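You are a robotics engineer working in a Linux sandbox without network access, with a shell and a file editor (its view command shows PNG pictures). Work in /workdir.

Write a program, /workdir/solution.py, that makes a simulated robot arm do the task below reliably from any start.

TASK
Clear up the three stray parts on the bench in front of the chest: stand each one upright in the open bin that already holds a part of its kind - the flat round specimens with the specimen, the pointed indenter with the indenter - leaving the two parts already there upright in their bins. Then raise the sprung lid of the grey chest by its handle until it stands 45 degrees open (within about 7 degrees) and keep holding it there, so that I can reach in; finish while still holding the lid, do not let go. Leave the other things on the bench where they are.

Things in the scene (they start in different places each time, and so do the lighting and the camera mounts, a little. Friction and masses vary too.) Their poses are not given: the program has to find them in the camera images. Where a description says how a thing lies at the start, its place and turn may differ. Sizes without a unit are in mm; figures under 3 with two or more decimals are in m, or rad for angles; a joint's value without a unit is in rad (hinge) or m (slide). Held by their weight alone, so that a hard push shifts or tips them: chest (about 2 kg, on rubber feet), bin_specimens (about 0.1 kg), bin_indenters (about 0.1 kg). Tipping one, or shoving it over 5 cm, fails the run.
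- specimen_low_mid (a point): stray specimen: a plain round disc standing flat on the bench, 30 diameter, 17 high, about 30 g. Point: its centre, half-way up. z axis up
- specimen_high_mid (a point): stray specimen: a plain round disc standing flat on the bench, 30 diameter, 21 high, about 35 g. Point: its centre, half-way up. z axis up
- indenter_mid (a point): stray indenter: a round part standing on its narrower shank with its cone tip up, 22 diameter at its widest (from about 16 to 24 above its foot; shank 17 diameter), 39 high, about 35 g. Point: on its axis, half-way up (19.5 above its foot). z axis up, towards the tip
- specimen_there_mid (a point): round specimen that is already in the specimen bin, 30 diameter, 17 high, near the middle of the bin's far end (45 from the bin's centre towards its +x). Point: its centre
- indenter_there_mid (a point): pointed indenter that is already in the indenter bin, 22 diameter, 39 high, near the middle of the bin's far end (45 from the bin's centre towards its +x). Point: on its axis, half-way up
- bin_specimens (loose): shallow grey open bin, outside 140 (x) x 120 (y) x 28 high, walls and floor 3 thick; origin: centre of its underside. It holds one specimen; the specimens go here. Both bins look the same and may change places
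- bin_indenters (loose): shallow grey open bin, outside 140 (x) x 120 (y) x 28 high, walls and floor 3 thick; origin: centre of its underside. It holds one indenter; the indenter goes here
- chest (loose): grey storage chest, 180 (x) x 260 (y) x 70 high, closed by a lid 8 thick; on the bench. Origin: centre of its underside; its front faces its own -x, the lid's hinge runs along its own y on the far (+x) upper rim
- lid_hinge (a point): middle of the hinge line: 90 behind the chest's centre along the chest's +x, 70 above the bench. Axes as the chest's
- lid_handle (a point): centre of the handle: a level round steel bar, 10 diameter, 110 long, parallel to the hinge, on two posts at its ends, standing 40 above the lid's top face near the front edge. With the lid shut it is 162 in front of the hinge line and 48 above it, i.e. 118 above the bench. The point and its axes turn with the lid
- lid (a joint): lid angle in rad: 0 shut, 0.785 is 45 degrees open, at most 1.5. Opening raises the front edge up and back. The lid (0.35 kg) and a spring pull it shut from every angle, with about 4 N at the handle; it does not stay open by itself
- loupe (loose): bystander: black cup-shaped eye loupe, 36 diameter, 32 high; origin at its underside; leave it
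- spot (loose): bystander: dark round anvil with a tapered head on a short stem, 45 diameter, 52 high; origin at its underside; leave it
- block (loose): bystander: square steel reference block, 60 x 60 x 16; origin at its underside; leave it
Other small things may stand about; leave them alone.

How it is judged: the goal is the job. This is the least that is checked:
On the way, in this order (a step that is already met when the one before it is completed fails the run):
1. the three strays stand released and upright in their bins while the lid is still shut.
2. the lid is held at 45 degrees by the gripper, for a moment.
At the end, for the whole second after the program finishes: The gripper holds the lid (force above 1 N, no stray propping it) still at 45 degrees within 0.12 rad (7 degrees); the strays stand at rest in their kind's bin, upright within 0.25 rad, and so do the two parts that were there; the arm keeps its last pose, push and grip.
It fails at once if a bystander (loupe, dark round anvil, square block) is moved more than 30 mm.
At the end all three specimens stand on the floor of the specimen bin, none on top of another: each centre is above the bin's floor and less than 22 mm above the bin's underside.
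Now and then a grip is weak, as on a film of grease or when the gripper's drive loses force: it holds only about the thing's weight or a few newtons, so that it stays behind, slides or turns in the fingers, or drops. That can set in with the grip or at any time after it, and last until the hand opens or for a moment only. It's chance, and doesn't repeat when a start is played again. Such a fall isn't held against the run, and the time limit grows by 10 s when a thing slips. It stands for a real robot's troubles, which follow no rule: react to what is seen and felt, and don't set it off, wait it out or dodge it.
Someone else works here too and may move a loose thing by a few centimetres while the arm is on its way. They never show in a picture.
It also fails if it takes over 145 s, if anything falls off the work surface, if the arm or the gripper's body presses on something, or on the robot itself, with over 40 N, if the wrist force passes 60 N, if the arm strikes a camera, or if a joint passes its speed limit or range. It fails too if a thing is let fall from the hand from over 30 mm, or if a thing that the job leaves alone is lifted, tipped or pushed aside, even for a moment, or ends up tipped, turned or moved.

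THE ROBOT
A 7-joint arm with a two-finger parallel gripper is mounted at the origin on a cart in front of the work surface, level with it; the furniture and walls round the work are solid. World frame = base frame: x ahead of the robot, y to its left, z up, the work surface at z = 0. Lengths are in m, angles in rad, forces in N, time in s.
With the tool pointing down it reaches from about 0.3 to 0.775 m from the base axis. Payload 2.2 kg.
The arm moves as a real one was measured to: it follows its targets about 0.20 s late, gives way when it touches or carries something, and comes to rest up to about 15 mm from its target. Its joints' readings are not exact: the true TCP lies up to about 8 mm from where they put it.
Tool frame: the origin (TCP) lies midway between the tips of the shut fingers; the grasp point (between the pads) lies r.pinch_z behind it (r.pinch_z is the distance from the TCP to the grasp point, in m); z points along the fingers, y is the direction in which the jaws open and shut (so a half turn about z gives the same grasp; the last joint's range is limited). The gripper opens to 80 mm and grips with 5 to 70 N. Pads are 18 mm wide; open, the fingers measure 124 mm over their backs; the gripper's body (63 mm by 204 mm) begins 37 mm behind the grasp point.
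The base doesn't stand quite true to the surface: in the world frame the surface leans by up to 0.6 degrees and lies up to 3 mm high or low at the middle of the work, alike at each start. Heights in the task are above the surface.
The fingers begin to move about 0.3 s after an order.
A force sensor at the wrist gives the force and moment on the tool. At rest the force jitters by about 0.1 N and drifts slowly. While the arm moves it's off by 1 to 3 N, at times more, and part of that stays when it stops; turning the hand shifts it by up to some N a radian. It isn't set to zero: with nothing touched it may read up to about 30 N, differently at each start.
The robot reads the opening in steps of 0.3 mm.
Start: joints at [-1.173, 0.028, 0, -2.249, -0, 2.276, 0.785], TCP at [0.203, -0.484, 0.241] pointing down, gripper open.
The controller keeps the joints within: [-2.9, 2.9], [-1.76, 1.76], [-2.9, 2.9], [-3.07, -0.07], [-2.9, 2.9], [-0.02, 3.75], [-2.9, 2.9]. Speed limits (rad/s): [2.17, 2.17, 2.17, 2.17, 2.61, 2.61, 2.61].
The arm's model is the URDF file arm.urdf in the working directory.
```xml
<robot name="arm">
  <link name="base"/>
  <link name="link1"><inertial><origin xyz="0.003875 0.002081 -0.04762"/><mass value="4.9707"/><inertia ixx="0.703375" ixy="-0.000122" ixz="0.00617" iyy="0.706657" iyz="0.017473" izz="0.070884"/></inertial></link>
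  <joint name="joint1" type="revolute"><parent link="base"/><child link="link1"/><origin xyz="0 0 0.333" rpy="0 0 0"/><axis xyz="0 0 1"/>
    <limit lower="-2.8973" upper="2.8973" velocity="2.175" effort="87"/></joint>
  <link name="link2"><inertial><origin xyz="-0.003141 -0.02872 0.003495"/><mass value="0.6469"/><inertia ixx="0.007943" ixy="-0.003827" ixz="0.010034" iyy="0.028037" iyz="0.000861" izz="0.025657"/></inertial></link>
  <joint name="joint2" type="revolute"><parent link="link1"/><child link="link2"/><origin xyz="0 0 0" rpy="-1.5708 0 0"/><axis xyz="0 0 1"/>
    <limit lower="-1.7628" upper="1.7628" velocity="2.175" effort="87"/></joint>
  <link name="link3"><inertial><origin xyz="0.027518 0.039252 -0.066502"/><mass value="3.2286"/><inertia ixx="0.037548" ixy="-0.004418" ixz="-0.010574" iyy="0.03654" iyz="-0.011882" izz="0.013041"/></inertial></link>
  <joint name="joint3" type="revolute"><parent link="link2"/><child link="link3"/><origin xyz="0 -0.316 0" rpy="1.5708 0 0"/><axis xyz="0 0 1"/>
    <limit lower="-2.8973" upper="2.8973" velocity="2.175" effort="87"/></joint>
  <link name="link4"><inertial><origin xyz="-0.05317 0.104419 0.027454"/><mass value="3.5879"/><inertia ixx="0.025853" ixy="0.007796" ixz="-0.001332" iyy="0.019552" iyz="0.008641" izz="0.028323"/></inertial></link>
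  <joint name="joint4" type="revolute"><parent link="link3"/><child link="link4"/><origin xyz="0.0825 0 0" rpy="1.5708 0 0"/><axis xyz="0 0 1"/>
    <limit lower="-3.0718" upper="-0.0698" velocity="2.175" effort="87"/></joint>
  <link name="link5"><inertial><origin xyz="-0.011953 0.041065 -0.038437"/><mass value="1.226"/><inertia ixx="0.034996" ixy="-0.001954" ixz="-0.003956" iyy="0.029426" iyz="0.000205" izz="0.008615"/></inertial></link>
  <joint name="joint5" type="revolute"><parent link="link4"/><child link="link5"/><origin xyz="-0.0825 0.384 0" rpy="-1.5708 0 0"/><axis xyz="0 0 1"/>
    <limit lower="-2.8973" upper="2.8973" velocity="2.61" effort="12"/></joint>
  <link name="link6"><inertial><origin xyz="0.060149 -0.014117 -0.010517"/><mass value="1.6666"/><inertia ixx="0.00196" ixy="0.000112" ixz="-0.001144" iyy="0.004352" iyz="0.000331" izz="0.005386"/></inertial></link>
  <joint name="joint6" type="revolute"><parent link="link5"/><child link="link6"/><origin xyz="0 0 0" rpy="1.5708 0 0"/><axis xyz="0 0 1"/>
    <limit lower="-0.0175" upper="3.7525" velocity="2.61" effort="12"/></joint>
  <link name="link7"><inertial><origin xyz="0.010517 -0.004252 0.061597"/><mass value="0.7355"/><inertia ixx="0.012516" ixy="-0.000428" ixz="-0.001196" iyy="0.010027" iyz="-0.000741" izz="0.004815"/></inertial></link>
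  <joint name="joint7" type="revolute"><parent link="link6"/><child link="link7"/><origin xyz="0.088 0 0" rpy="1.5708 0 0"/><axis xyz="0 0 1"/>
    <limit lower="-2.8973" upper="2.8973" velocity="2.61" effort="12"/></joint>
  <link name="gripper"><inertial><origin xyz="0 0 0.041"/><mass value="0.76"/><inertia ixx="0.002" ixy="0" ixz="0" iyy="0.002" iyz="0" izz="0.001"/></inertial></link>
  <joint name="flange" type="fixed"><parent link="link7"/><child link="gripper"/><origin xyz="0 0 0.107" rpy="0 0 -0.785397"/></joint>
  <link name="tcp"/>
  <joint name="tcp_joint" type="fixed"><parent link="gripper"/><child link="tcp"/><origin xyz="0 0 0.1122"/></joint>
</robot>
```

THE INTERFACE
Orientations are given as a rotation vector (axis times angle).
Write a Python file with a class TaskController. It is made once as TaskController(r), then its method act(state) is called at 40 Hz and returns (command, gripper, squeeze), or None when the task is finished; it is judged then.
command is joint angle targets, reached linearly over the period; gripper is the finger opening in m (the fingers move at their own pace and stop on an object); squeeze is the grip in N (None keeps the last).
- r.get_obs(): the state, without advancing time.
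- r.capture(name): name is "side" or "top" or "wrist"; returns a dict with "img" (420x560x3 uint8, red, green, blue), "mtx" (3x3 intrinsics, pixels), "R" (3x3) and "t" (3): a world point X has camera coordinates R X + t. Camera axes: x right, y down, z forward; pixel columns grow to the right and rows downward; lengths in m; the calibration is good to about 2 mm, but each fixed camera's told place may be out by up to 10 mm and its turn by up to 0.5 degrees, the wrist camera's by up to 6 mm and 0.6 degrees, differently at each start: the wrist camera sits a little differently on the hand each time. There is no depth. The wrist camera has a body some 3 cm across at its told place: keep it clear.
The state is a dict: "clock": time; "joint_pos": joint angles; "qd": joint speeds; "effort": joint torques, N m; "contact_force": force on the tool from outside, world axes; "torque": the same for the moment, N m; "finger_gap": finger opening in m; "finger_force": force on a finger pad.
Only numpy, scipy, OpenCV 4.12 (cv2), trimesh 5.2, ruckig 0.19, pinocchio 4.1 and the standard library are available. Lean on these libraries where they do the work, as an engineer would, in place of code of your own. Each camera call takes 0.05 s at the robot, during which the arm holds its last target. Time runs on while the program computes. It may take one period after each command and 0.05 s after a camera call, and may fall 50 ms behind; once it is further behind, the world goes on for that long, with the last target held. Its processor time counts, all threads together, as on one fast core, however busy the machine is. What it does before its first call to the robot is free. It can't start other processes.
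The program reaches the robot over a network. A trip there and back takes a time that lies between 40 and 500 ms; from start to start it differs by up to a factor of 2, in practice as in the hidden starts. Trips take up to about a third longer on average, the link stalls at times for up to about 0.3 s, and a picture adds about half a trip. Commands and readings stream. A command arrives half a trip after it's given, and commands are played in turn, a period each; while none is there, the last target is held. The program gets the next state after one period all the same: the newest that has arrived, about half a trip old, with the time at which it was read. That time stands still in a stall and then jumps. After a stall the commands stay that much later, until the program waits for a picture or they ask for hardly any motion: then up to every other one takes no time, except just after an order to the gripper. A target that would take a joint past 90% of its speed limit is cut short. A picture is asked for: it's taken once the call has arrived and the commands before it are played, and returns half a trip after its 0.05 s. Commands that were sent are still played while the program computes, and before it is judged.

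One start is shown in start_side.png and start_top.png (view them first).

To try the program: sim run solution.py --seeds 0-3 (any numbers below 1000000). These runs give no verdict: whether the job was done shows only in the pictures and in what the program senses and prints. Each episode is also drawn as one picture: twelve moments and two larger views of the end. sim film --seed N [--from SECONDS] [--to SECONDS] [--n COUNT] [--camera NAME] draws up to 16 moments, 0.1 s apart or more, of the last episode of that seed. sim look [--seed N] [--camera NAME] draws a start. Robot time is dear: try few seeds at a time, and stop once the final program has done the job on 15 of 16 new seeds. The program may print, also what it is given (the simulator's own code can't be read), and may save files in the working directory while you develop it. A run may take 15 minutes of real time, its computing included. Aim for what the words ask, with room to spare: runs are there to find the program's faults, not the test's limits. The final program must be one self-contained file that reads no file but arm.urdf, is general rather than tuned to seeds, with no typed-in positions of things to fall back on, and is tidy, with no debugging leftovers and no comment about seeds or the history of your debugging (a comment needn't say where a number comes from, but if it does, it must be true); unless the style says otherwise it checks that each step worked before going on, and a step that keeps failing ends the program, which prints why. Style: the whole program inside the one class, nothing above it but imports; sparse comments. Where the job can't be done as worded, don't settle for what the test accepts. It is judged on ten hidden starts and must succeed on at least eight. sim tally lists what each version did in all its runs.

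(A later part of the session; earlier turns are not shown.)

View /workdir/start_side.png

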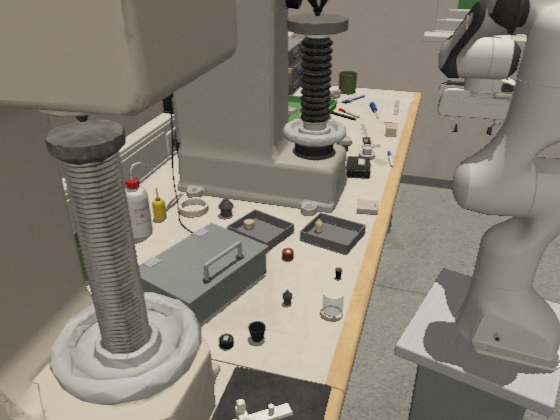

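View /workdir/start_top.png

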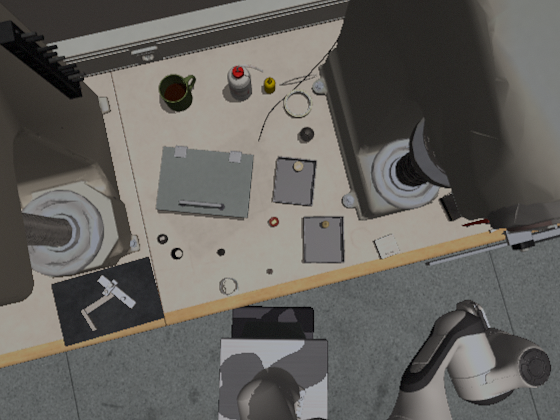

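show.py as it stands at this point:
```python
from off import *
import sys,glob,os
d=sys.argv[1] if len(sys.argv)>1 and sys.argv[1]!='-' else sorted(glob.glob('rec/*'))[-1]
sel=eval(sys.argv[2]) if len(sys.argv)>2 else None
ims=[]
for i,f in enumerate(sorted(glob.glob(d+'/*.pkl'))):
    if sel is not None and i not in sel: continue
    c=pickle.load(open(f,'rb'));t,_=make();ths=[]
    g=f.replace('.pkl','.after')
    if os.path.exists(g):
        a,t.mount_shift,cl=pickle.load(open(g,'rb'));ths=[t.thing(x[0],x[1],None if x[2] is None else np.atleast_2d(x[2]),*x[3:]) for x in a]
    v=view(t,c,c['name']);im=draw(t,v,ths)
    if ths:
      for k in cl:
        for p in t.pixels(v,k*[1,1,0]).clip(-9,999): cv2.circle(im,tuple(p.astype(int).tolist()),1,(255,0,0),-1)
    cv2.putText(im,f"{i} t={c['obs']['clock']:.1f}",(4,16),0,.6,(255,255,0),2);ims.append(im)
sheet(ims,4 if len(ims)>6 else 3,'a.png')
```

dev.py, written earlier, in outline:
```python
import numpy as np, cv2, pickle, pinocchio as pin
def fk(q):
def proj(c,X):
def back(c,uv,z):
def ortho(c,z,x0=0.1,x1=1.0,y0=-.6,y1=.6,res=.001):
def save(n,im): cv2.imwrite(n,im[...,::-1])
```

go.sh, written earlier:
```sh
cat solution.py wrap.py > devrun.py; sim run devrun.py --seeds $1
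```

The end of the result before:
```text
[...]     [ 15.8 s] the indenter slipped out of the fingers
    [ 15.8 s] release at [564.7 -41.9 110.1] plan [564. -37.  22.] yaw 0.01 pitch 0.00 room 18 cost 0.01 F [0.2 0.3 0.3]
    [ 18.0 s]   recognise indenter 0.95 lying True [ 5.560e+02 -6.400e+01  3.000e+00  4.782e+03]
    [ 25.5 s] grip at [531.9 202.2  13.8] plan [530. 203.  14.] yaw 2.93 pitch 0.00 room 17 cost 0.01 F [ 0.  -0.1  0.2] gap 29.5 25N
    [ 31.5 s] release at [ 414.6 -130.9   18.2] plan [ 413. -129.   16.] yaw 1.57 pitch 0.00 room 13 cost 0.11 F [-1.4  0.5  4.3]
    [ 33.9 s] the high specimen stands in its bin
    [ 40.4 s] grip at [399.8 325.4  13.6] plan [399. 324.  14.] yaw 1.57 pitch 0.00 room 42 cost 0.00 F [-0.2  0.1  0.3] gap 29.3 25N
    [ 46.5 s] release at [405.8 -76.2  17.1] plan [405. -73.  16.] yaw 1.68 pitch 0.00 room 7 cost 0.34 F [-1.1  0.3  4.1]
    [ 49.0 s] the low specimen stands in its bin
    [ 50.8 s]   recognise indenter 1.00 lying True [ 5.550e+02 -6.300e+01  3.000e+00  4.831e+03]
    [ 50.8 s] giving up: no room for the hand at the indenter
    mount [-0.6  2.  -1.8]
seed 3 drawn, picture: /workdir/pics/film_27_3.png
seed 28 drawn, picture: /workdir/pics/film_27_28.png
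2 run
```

```bash
cd /workdir; python3 show.py rec/216750_885 "[9,10,11,12,13]"; cp a.png b.png;  python3 show.py rec/216750_1776 "[4,5,11,12]"; python3 -c "
from dev import *
cv2.imwrite('a.png',np.vstack([cv2.imread('b.png'),cv2.imread('a.png')[:420]]))
L=pickle.load(open('rec/216750_885/log','rb'));f0=L[0][0]['contact_force']
print([(round(s[0]['clock'],1),(s[0]['contact_force']-f0).round(0).tolist(),s[1].round(3).tolist()) for s in L if np.linalg.norm(s[0]['contact_force']-f0)>10][::3])"; sim film --seed 3 --from 63 --to 86 --n 12 --camera side
```

View /workdir/a.png

```text
[(61.8, [-8.0, -14.0, 59.0], [0.335, 0.114, 0.015]), (61.8, [3.0, -2.0, 12.0], [0.335, 0.114, 0.015])]
picture: /workdir/pics/part_1_3.png
```

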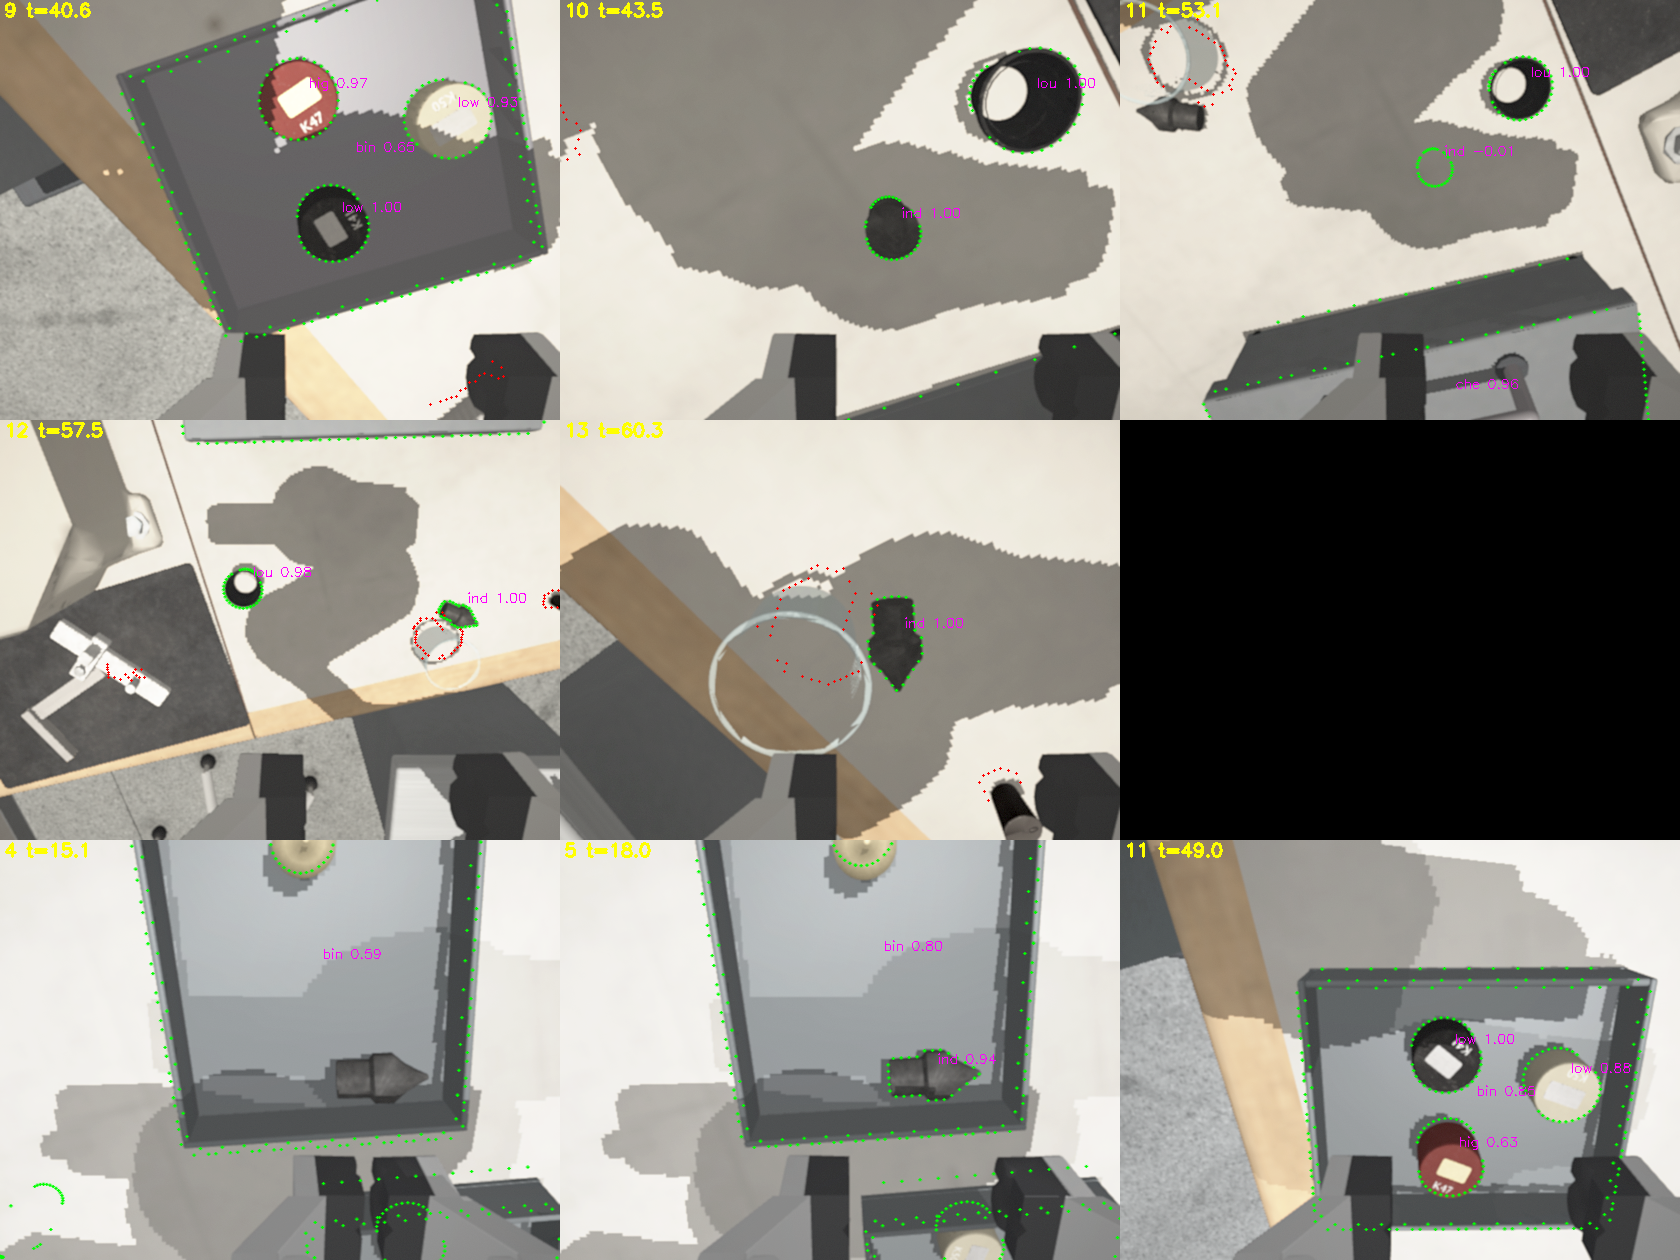

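```bash
cd /workdir; cat -n solution.py | sed -n 1,520p
```

```bash
cd /workdir; cat -n solution.py | sed -n '521,$p'; cat go.sh wrap.py ed.py
```

```text
     1	from types import SimpleNamespace
     2	
     3	import cv2
     4	import numpy as np
     5	import pinocchio as pin
     6	from scipy import ndimage
     7	from scipy.spatial.transform import Rotation
     8	
     9	
    10	class TaskController:
    11	    """Sorts three stray parts into their bins, then holds the chest's lid 45 degrees open.
    12	
    13	    A thing's pose is (x, y, z of what it rests on, yaw). The hand's pose is its grasp point, its
    14	    yaw and its pitch about the jaw axis. Outlines are projected from the camera onto the plane
    15	    z = 0 and compared with the picture there. The job is a generator that yields once a period.
    16	    """
    17	
    18	    class Failure(Exception):
    19	        pass
    20	
    21	    DT = 0.025
    22	    TIME_LIMIT = 143.0
    23	    GRIP = 25.0
    24	    LIFT = 0.09
    25	    HOVER = 0.11
    26	
    27	    # Arm calibration: true minus read joint angles, servo stiffness, joint friction.
    28	    JOINT_OFFSET = np.array([0, -0.0015, 0.005, -0.005, 0.019, -0.0073, 0.034])
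    29	    JOINT_STIFFNESS = np.diag([40, 30, 50, 25, 35, 25, 10])
    30	    FLANGE_STIFFNESS = np.diag([380, 380, 380, 14, 14, 14])
    31	    FRICTION_MID = np.array([0.1, -1.25, 0, 0.5, 0, 0.08, 0])
    32	    FRICTION = np.array([0.55, 1.0, 0.45, 0.82, 1.05, 0.58, 0.36])
    33	    JOINT_SPEED = np.array([1.3, 1.3, 1.3, 1.3, 1.7, 1.7, 1.7])
    34	    PAD_CORNER = 0.0069
    35	
    36	    # Round things as (height, radius) rings, boxes as (half length, half width, height).
    37	    ROUND = {
    38	        "low": np.array([(0, 0.015), (0.017, 0.015)]),
    39	        "high": np.array([(0, 0.015), (0.021, 0.015)]),
    40	        "indenter": np.array([(0, 0.0085), (0.014, 0.0085), (0.016, 0.011), (0.024, 0.011), (0.039, 0.001)]),
    41	        "loupe": np.array([(0, 0.013), (0.032, 0.018)]),
    42	    }
    43	    BOX = {"bin": (0.07, 0.06, 0.028), "chest": (0.0935, 0.1335, 0.078)}
    44	    GRASP_HEIGHT = {"low": 0.0135, "high": 0.014, "indenter": 0.02}
    45	    GRASP_HEIGHT_LYING = 0.015
    46	    BIN_FLOOR = BIN_WALL = 0.003
    47	    # The chest's pose is that of its lid, which overhangs the front and the sides.
    48	    CHEST_FOOT = (0.09, 0.13)
    49	    HINGE = np.array([0.093, 0, 0.07])
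    50	    HANDLE = np.array([-0.162, 0, 0.048])
    51	    LID_ANGLE = np.pi / 4
    52	
    53	    # Weights on log colour; at least one row's sum rises from a part to its surroundings.
    54	    DARK = np.array([(-0.5, 1.5, 0)], np.float32)
    55	    BRASS = np.array([(-2, 0, 2), (-1, 0, 0)], np.float32)
    56	
    57	    # Fixed furniture: the bench's front edge (point, inward normal), the near sides of two machines.
    58	    BENCH_FRONT = np.array([(0.30, 0.0), (0.97, 0.24)])
    59	    MACHINES = (
    60	        [(0.60, -0.45), (0.51, -0.255), (0.63, -0.225), (1.0, -0.125)],
    61	        [(0.34, 0.62), (0.39, 0.455), (0.52, 0.455), (0.85, 0.54)],
    62	    )
    63	
    64	    def __init__(self, r):
    65	        cv2.setNumThreads(1)
    66	        self.model = pin.buildModelFromUrdf("arm.urdf")
    67	        tcp = self.model.frames[self.model.getFrameId("tcp")]
    68	        between_pads = tcp.placement * pin.SE3(np.eye(3), np.array([0, 0, -r.pinch_z]))
    69	        self.frame = self.model.addFrame(pin.Frame("grasp", tcp.parentJoint, between_pads, pin.FrameType.OP_FRAME))
    70	        self.data = self.model.createData()
    71	        self.r = r
    72	        self.state = r.get_obs()
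    73	        self.q = self.state["joint_pos"] + self.JOINT_OFFSET
    74	        self.q_sent = self.q.copy()
    75	        self.sliding = np.zeros(7)
    76	        self.p, facing = self.fk(self.q)
    77	        self.yaw, self.pitch = np.arctan2(facing[1, 0], facing[0, 0]), 0.0
    78	        self.opening = 0.056
    79	        self.mount_shift = np.zeros(3)
    80	        self.held_gap = self.lost_at = None
    81	        self.slips = 0
    82	        self.chest = None
    83	        self.bins, self.parts, self.others, self.clutter = [], [], [], []
    84	        self.job = self.run()
    85	
    86	    def act(self, state):
    87	        self.state = state
    88	        if self.held_gap and self.lost_at is None and abs(state["finger_gap"] - self.held_gap) > 0.006:
    89	            self.lost_at = self.position()
    90	            self.slips += 1
    91	        try:
    92	            if state["clock"] > self.TIME_LIMIT + 10 * self.slips:
    93	                raise self.Failure("out of time")
    94	            next(self.job)
    95	        except StopIteration:
    96	            return None
    97	        except self.Failure as reason:
    98	            self.say(f"giving up: {reason}")
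    99	            return None
   100	        return self.servo_target(), self.opening, self.GRIP
   101	
   102	    def say(self, text):
   103	        print(f"[{self.state['clock']:5.1f} s] {text}")
   104	
   105	    # ---- the job ----
   106	
   107	    def run(self):
   108	        yield from self.survey()
   109	        while self.waiting():
   110	            while self.waiting():
   111	                yield from self.put_away(min(self.waiting(), key=self.difficulty))
   112	            yield from self.inspect_bins()
   113	        yield from self.open_lid()
   114	
   115	    def waiting(self):
   116	        return [p for p in self.parts if not p.done]
   117	
   118	    def difficulty(self, part):
   119	        return 10 * part.lying + max(self.plan_grasp(part).cost, 0.25) + 0.2 * part.pose[1]
   120	
   121	    def survey(self):
   122	        top = self.capture("top")
   123	        self.find_boxes(top)
   124	        yield from self.move([0.27, -0.30, 0.31], -0.8, speed=0.6)
   125	        centre = np.mean([b.pose[:2] for b in self.bins], axis=0)
   126	        over_bins = yield from self.overview(centre + [0.03, 0.02])
   127	        front = np.clip(self.place(self.chest.pose, [-0.16, -0.09, 0])[:2], [0.42, 0.12], [0.46, 0.18])
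   128	        over_strays = yield from self.overview(front)
   129	        self.calibrate_mount([over_bins, over_strays])
   130	        for box in [self.chest] + self.bins:
   131	            self.track_box(over_bins, box, slack=0.02)
   132	        self.track_box(over_strays, self.chest, slack=0.02)
   133	        residents = self.identify_bins(over_bins)
   134	        self.find_strays(over_strays)
   135	        for shift in ([0.03, -0.1], [-0.03, 0.1]):
   136	            if len(self.parts) < 3:
   137	                self.find_strays((yield from self.overview(front + shift)))
   138	        if len(self.parts) < 3:
   139	            raise self.Failure(f"found only {len(self.parts)} of the three strays")
   140	        for part in self.parts:
   141	            part.home = next(r.home for r in residents if self.same_kind(r, part))
   142	        self.align(top)
   143	        self.find_clutter(top, over_strays)
   144	        self.parts += residents
   145	
   146	    def put_away(self, part):
   147	        part.tries += 1
   148	        if part.tries > 6:
   149	            raise self.Failure(f"the {self.name(part)} would not go into its bin")
   150	        placed = False
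   151	        if (yield from self.pick(part)):
   152	            if part.lying:
   153	                yield from self.stand_up(part)
   154	            else:
   155	                placed = yield from self.carry_home(part)
   156	        quality = yield from self.locate(part)
   157	        # A part that fell into its bin may lean on something, so it has to fit more closely.
   158	        part.done = self.is_home(part) and (placed or quality > 0.9)
   159	        if part.done:
   160	            self.say(f"the {self.name(part)} stands in its bin")
   161	
   162	    def pick(self, part):
   163	        plan = self.plan_grasp(part)
   164	        for _ in range(4):
   165	            self.opening = plan.gap
   166	            yield from self.travel(plan.p + [0, 0, self.LIFT], plan.yaw)
   167	            view = yield from self.look()
   168	            self.track(view, but=part)
   169	            if not self.recognise(view, part, 0.06):
   170	                self.say(f"the {self.name(part)} is not where it was")
   171	                return False
   172	            plan = self.plan_grasp(part)
   173	            if self.is_above(plan):
   174	                break
   175	        else:
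   176	            return False
   177	        if plan.room < -0.003:
   178	            raise self.Failure(f"no room for the hand at the {self.name(part)}")
   179	        self.opening = plan.gap
   180	        yield from self.line_up(plan)
   181	        yield from self.move(plan.p, speed=0.15)
   182	        yield from self.settle_at(plan.p)
   183	        if not (yield from self.grip(self.diameter(part))):
   184	            self.say(f"no firm grip on the {self.name(part)}")
   185	            yield from self.release(plan.gap)
   186	            yield from self.withdraw()
   187	            return False
   188	        part.hang, part.pitch = self.position()[2] - part.pose[2], plan.pitch
   189	        return True
   190	
   191	    def carry_home(self, part):
   192	        plan = self.plan_place(part)
   193	        yield from self.travel([*plan.p[:2], self.HOVER], plan.yaw, carried=part)
   194	        for _ in range(4):
   195	            if self.lost_at is not None:
   196	                break
   197	            view = yield from self.look()
   198	            self.track(view, but=part)
   199	            plan = self.plan_place(part)
   200	            if part.home.seen is view and self.is_above(plan):
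   201	                break
   202	            yield from self.move([*plan.p[:2], self.p[2] + (0 if part.home.seen is view else 0.04)], plan.yaw)
   203	        else:
   204	            raise self.Failure("lost sight of the bin")
   205	        if plan.room < -0.003:
   206	            raise self.Failure(f"no room for the {self.name(part)} in its bin")
   207	        yield from self.line_up(plan)
   208	        placed = yield from self.set_down(part, plan.p)
   209	        yield from self.withdraw()
   210	        return placed
   211	
   212	    def set_down(self, part, spot):
   213	        """Lowers the part until the wrist feels it land, and lets go. False if it slipped out first."""
   214	        free = self.state["contact_force"][2]
   215	        yield from self.move(spot + [0, 0, 0.01], speed=0.15)
   216	        for depth in (0.004, 0.009, 0.014, 0.019):
   217	            yield from self.move(spot - [0, 0, depth], speed=0.04)
   218	            yield from self.settle()
   219	            if self.lost_at is not None or self.state["contact_force"][2] - free > 2:
   220	                break
   221	        else:
   222	            raise self.Failure(f"felt nothing under the {self.name(part)}")
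   223	        landed = self.lost_at is None
   224	        if landed:
   225	            part.pose[:3] = [*self.position()[:2], spot[2] - part.hang]
   226	            yield from self.move([*self.p[:2], self.position()[2]])
   227	        else:
   228	            self.say(f"the {self.name(part)} slipped out of the fingers")
   229	            part.pose[:2] = self.lost_at[:2]
   230	        yield from self.release(self.diameter(part) + 0.014)
   231	        return landed
   232	
   233	    def stand_up(self, part):
   234	        """Lays a toppled part on free bench, grips it with the hand leaning over its top, and swings it up."""
   235	        self.say(f"standing the {self.name(part)} up again")
   236	        before, after = (-0.67, 0.77) if np.cos(self.yaw - part.pose[3]) > 0 else (0.77, -0.67)
   237	        first = self.plan_lean(part, before, self.GRASP_HEIGHT_LYING)
   238	        yield from self.travel(first.p + [0, 0, self.LIFT], first.yaw, carried=part)
   239	        if (yield from self.set_down(part, first.p)):
   240	            middle = part.pose[:3] + [0, 0, self.GRASP_HEIGHT_LYING + 0.001]
   241	            yield from self.move(middle + [0, 0, 0.003], pitch=before)
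   242	            yield from self.move(middle)
   243	            yield from self.settle_at(middle)
   244	            if (yield from self.grip(self.diameter(part))):
   245	                part.hang = self.GRASP_HEIGHT[part.kind]
   246	                second = self.plan_lean(part, after, part.hang)
   247	                yield from self.travel(second.p + [0, 0, self.LIFT], second.yaw, carried=part)
   248	                yield from self.line_up(second)
   249	                part.lying = not (yield from self.set_down(part, second.p))
   250	            else:
   251	                yield from self.release(self.diameter(part) + 0.014)
   252	        yield from self.withdraw()
   253	
   254	    def locate(self, part):
   255	        """Looks for a part where it should be, then from higher and higher up. Returns the fit's quality."""
   256	        for height in (None, 0.22, 0.36):
   257	            if height:
   258	                yield from self.travel([*part.pose[:2], height], self.yaw if height < 0.3 else 0)
   259	            elif np.linalg.norm(self.p[:2] - part.pose[:2]) > 0.03:
   260	                continue
   261	            view = yield from self.look()
   262	            self.track(view, but=part)
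   263	            quality = self.recognise(view, part, 0.04 + 0.5 * self.p[2])
   264	            if quality:
   265	                return quality
   266	        for shift in ([0.08, 0], [-0.06, 0.1], [-0.06, -0.1]):
   267	            view = yield from self.overview(np.clip(part.pose[:2] + shift, [0.4, -0.08], [0.6, 0.22]))
   268	            quality = self.recognise(view, part, 0.28)
   269	            if quality:
   270	                return quality
   271	        raise self.Failure(f"cannot find the {self.name(part)}")
   272	
   273	    def inspect_bins(self):
   274	        for box in sorted(self.bins, key=lambda b: np.linalg.norm(b.pose[:2] - self.p[:2])):
   275	            yaw = np.clip(self.yaw, 0, 1.5)
   276	            yield from self.travel(box.pose[:3] + self.turn(yaw) @ [-0.02, -0.02, 0.19], yaw)
   277	            view = yield from self.look()
   278	            self.track_box(view, box)
   279	            for part in self.parts:
   280	                if part.home is box:
   281	                    if not self.recognise(view, part, 0.08):
   282	                        yield from self.locate(part)
   283	                    part.done = self.is_home(part)
   284	                    if not part.done:
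   285	                        self.say(f"the {self.name(part)} no longer stands in its bin")
   286	
   287	    def open_lid(self):
   288	        self.opening = 0.05
   289	        for _ in range(5):
   290	            if (yield from self.grip_handle()):
   291	                if (yield from self.raise_lid()):
   292	                    return
   293	                self.say("the grip on the handle gave way")
   294	            yield from self.release(0.05)
   295	            yield from self.rise(self.p[2] + 0.05)
   296	        raise self.Failure("could not keep hold of the lid's handle")
   297	
   298	    def grip_handle(self):
   299	        for height, ahead in ((0.21, 0.06), (0.07, 0), (0.07, 0), (0.07, 0)):
   300	            bar = self.handle(0)
   301	            yield from self.travel(bar + self.turn(self.chest.pose[3]) @ [ahead, 0, height],
   302	                                   self.chest.pose[3] + np.pi / 2)
   303	            view = yield from self.look()
   304	            self.track_box(view, self.chest)
   305	            if not ahead and self.chest.seen is view and np.linalg.norm(self.handle(0) - bar) < 0.008:
   306	                break
   307	        else:
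   308	            self.say("the lid is not seen clearly")
   309	            return False
   310	        grasp = self.handle(0) - [0, 0, 0.001]
   311	        yield from self.move(grasp, self.chest.pose[3] + np.pi / 2, speed=0.15)
   312	        yield from self.settle_at(grasp)
   313	        return (yield from self.grip(0.01))
   314	
   315	    def raise_lid(self):
   316	        offset = self.position() - self.handle(0)
   317	        angles = np.linspace(0, 1.2, 601)
   318	        arc = np.array([self.handle(a) for a in angles]) + offset
   319	
   320	        def angle_at(p):
   321	            return angles[np.linalg.norm(arc - p, axis=1).argmin()]
   322	
   323	        def swing(end):
   324	            start, yaw = angle_at(self.p), self.yaw
   325	            yield from self.follow(lambda u: (self.handle(start + u * (end - start)) + offset, yaw, 0), speed=0.1)
   326	            yield from self.settle()
   327	
   328	        aim = self.LID_ANGLE
   329	        for _ in range(4):
   330	            yield from swing(aim)
   331	            if self.lost_at is not None or self.state["finger_force"] < 0.4 * self.GRIP:
   332	                break
   333	            angle = angle_at(self.position())
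   334	            if abs(angle - self.LID_ANGLE) < 0.025:
   335	                self.say(f"holding the lid at {np.degrees(angle):.1f} degrees")
   336	                return True
   337	            aim += np.clip(self.LID_ANGLE - angle, -0.1, 0.1)
   338	        if self.state["finger_gap"] > 0.006:
   339	            self.held_gap, self.lost_at = self.state["finger_gap"], None
   340	            yield from swing(0)
   341	        return False
   342	
   343	    # ---- the scene ----
   344	
   345	    def thing(self, kind, pose, colour=None, lying=False):
   346	        return SimpleNamespace(kind=kind, pose=np.array(pose, float), colour=colour, lying=lying,
   347	                               seen=None, home=None, done=False, tries=0, hang=0.0, pitch=0.0)
   348	
   349	    def things(self):
   350	        return [self.chest] + self.bins + self.parts + self.others
   351	
   352	    def name(self, part):
   353	        return "indenter" if part.kind == "indenter" else f"{part.kind} specimen"
   354	
   355	    def same_kind(self, a, b):
   356	        return (a.kind == "indenter") == (b.kind == "indenter")
   357	
   358	    def diameter(self, part):
   359	        return 2 * self.ROUND[part.kind][:, 1].max()
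   360	
   361	    def turn(self, yaw):
   362	        c, s = np.cos(yaw), np.sin(yaw)
   363	        return np.array([[c, -s, 0], [s, c, 0], [0, 0, 1]])
   364	
   365	    def place(self, pose, local):
   366	        return pose[:3] + np.asarray(local) @ self.turn(pose[3]).T
   367	
   368	    def outside(self, box, points):
   369	        """How far points lie outside a box's footprint (negative within)."""
   370	        local = (points[..., :2] - box.pose[:2]) @ self.turn(box.pose[3])[:2, :2]
   371	        return (np.abs(local) - self.BOX[box.kind][:2]).max(axis=-1)
   372	
   373	    def ground(self, pose):
   374	        if self.outside(self.chest, pose) < 0:
   375	            return self.BOX["chest"][2]
   376	        return self.BIN_FLOOR * any(self.outside(b, pose) < 0 for b in self.bins)
   377	
   378	    def is_home(self, part):
   379	        return (not part.lying and self.outside(part.home, part.pose) < -0.008
   380	                and part.pose[2] < self.BIN_FLOOR + 0.009)
   381	
   382	    def handle(self, angle):
   383	        return self.place(self.chest.pose, self.HINGE + pin.exp3(np.array([0, angle, 0.0])) @ self.HANDLE)
   384	
   385	    # ---- room for the hand ----
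   386	
   387	    def obstacles(self, ignore, around, radius):
   388	        """Groups of (x, y, top) points near a place, and for each group whether its shape is known."""
   389	        def line(corners):
   390	            corners = np.array(corners, float)
   391	            return np.vstack([np.linspace(a, b, 2 + int(np.linalg.norm(b - a) / 0.008))
   392	                              for a, b in zip(corners, corners[1:])])
   393	
   394	        known = [line([(x, y, 0.4) for x, y in side]) for side in self.MACHINES]
   395	        bar = self.HINGE + self.HANDLE + [0, 0, 0.006]
   396	        known.append(self.place(self.chest.pose, line([bar - [0.005, 0.06, 0], bar - [0.005, -0.06, 0]])))
   397	        for thing in self.things():
   398	            if thing.kind in self.BOX:
   399	                x, y, z = self.BOX[thing.kind]
   400	                local = line([(x, y, z), (-x, y, z), (-x, -y, z), (x, -y, z), (x, y, z)])
   401	            else:
   402	                radius_top = (0.02, 0.03) if thing.lying else (self.diameter(thing) / 2, self.ROUND[thing.kind][-1, 0])
   403	                local = np.c_[self.directions(12) * radius_top[0], np.full(12, radius_top[1])]
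   404	            if thing is not ignore:
   405	                known.append(self.place(thing.pose, local))
   406	        near = []
   407	        for i, points in enumerate(known + self.clutter):
   408	            distance = np.linalg.norm(points[:, :2] - around[:2], axis=1)
   409	            near.append((points[distance <= max(radius, distance.min())], i < len(known)))
   410	        return [points for points, _ in near], np.array([flag for _, flag in near])
   411	
   412	    def clearances(self, places, yaws, pitch, gap, groups, hang=0.0):
   413	        """Distance from the hand to each group for each hand pose, negative for a collision."""
   414	        # Centre x, y, half sizes x, y and underside above the grasp point: fingers, body, camera, wrist, load.
   415	        blocks = [(0, 0, 0.011, gap / 2 + 0.013, -0.009), (0, 0, 0.013, gap / 2 + 0.022, 0.013),
   416	                  (0, 0, 0.032, 0.102, 0.037), (0.07, 0.022, 0.019, 0.019, 0.063),
   417	                  (0, 0, 0.046, 0.046, 0.1), (0, 0, 0.07, 0.07, 0.14), (0, 0, 0.015, 0.015, -hang)]
   418	        if pitch:
   419	            groups = [np.vstack([g * [1, 1, k] for k in (1, 0.8, 0.6, 0.4, 0.2)]) for g in groups]
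   420	        d = np.vstack(groups).astype(np.float32) - np.reshape(places, (-1, 1, 3)).astype(np.float32)
   421	        c, s, cp, sp = (np.reshape(f(a), (-1, 1)).astype(np.float32) for a in (yaws, pitch) for f in (np.cos, np.sin))
   422	        ahead, y = c * d[..., 0] + s * d[..., 1], c * d[..., 1] - s * d[..., 0]
   423	        x, z = cp * ahead + sp * d[..., 2], cp * d[..., 2] - sp * ahead
   424	        room = np.min([np.maximum(np.maximum(np.abs(x - bx) - hx, np.abs(y - by) - hy), bz - z)
   425	                       for bx, by, hx, hy, bz in blocks], axis=0)
   426	        return np.minimum.reduceat(room, np.cumsum([0] + [len(g) for g in groups[:-1]]), axis=1)
   427	
   428	    def hand_plans(self, spot, yaws, pitch, gap, part, penalty=0.0):
   429	        """Rates hand poses at a spot by how close they come to things and how far the hand must turn."""
   430	        yaws = yaws[np.abs(np.arctan2(spot[1], spot[0]) + np.pi / 4 - yaws) < 2.72]
   431	        groups, known = self.obstacles(part, spot, 0.16 + 0.25 * abs(pitch))
   432	        room = self.clearances(spot, yaws, pitch, gap, groups)
   433	        squeeze = np.clip(1 - room / 0.022, 0, None)
   434	        cost = np.where(known, squeeze ** 3, 0.7 * np.minimum(squeeze, 1.5) ** 2).sum(axis=1) + penalty
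   435	        room = room[:, known].min(axis=1)
   436	        cost += 3 * (room < 0.002) + 0.03 * np.abs(yaws - self.yaw)
   437	        return [SimpleNamespace(p=spot, yaw=y, pitch=pitch, gap=gap, room=r, cost=c) for y, r, c in zip(yaws, room, cost)]
   438	
   439	    def yaws(self, degrees):
   440	        return self.yaw + np.radians(np.arange(-360, 361, degrees))
   441	
   442	    def plan_grasp(self, part):
   443	        if part.lying:
   444	            spot = part.pose[:3] + [0, 0, self.GRASP_HEIGHT_LYING]
   445	            yaws = part.pose[3] + np.pi * np.arange(-4, 5)
   446	        else:
   447	            spot, yaws = part.pose[:3] + [0, 0, self.GRASP_HEIGHT[part.kind]], self.yaws(2.5)
   448	        plans = []
   449	        for slack, pitch, penalty in ((0.026, 0, 0), (0.016, 0, 0.1), (0.01, 0, 0.6), (0.02, -0.3, 0.35), (0.02, 0.3, 0.35)):
   450	            if all(p.cost > penalty for p in plans) and not (pitch and part.lying):
   451	                plans += self.hand_plans(spot, yaws, pitch, self.diameter(part) + slack, part, penalty)
   452	        return self.best_plan(plans)
   453	
   454	    def plan_place(self, part):
   455	        # Specimens go to either side, so that the first leaves room for the second.
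   456	        across = (-0.025, 0, 0.025) if part.kind == "indenter" else (-0.028, -0.022, 0.022, 0.028)
   457	        local = [(x, y, self.BIN_FLOOR + part.hang) for x in (-0.034, -0.022, -0.01, 0.002) for y in across]
   458	        plans = [plan for spot in self.place(part.home.pose, local)
   459	                 for plan in self.hand_plans(spot, self.yaws(6), part.pitch, self.diameter(part) + 0.014, part,
   460	                                             3 * np.linalg.norm(spot[:2] - self.p[:2]))]
   461	        return self.best_plan(plans)
   462	
   463	    def plan_lean(self, part, pitch, height):
   464	        """A place on the open bench where the hand has room both level and leaning steeply."""
   465	        corner, inward = self.BENCH_FRONT
   466	        gap, plans = self.diameter(part) + 0.014, []
   467	        for xy in self.grid(self.place(self.chest.pose, [-0.17, -0.1, 0]), 0.16, 0.03).reshape(-1, 2):
   468	            if (xy - corner) @ inward > 0.06 and all(self.outside(b, xy) > 0.035 for b in [self.chest] + self.bins):
   469	                level, leaning = (self.hand_plans(np.r_[xy, height], self.yaws(15), a, gap, part) for a in (0, pitch))
   470	                for upright, plan in zip(level, leaning):
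   471	                    plan.cost += upright.cost + np.linalg.norm(xy - self.p[:2])
   472	                    if min(plan.room, upright.room) > 0.004 and plan.cost < 1.6:
   473	                        plans.append(plan)
   474	        return self.best_plan(plans)
   475	
   476	    def best_plan(self, plans):
   477	        for plan in sorted(plans, key=lambda p: p.cost)[:150]:
   478	            if not plan.pitch or self.can_lean(plan):
   479	                return plan
   480	        raise self.Failure("no pose of the hand fits")
   481	
   482	    def can_lean(self, plan):
   483	        """Whether the hand can lean and descend without the wrist flipping or the arm folding up."""
   484	        heading = np.arctan2(plan.p[1], plan.p[0])
   485	        above = plan.p + [0, 0, self.LIFT]
   486	        steps = [(above, plan.yaw, u * plan.pitch) for u in np.linspace(0, 1, 9)]
   487	        steps += [(p, plan.yaw, plan.pitch) for p in np.linspace(above, plan.p - [0, 0, 0.01], 7)]
   488	        qs = [np.array([heading, 0.3, 0, -2.2, 0, 2.5, heading + np.pi / 4 - plan.yaw])]
   489	        try:
   490	            for step in steps:
   491	                qs.append(self.ik(*step, qs[-1]))
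   492	        except self.Failure:
   493	            return False
   494	        qs = np.array(qs[1:])
   495	        wrist = self.data.oMi[6].translation
   496	        points = np.vstack(self.obstacles(None, wrist, 0.15)[0])
   497	        points[:, 2] = np.minimum(points[:, 2], wrist[2])
   498	        return (np.linalg.norm(points - wrist, axis=1).min() > 0.12 and np.abs(np.diff(qs, axis=0)).max() < 0.3
   499	                and qs[:, 3].min() > -2.9
   500	                and np.all(np.abs(qs[:, [2, 4, 6]]) < [0.8, 1.4, 2.7]))
   501	
   502	    def is_above(self, plan):
   503	        return np.linalg.norm(self.p[:2] - plan.p[:2]) < 0.014 and abs(plan.yaw - self.yaw) < 0.3
   504	
   505	    # ---- motion ----
   506	
   507	    def fk(self, q):
   508	        pin.framesForwardKinematics(self.model, self.data, q)
   509	        frame = self.data.oMf[self.frame]
   510	        return frame.translation.copy(), frame.rotation.copy()
   511	
   512	    def jacobian(self, q):
   513	        return pin.computeFrameJacobian(self.model, self.data, q, self.frame, pin.LOCAL_WORLD_ALIGNED).copy()
   514	
   515	    def ik(self, p, yaw, pitch, q):
   516	        """Newton steps to the hand pose that keep joints 3 and 5 as near zero as they can."""
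   517	        wanted = Rotation.from_euler("ZYX", [yaw, -pitch, np.pi]).as_matrix()
   518	        pull = np.array([0, 0, 2.0, 0, 1.0, 0, 0])
   519	        for _ in range(40):
   520	            at, facing = self.fk(q)
```

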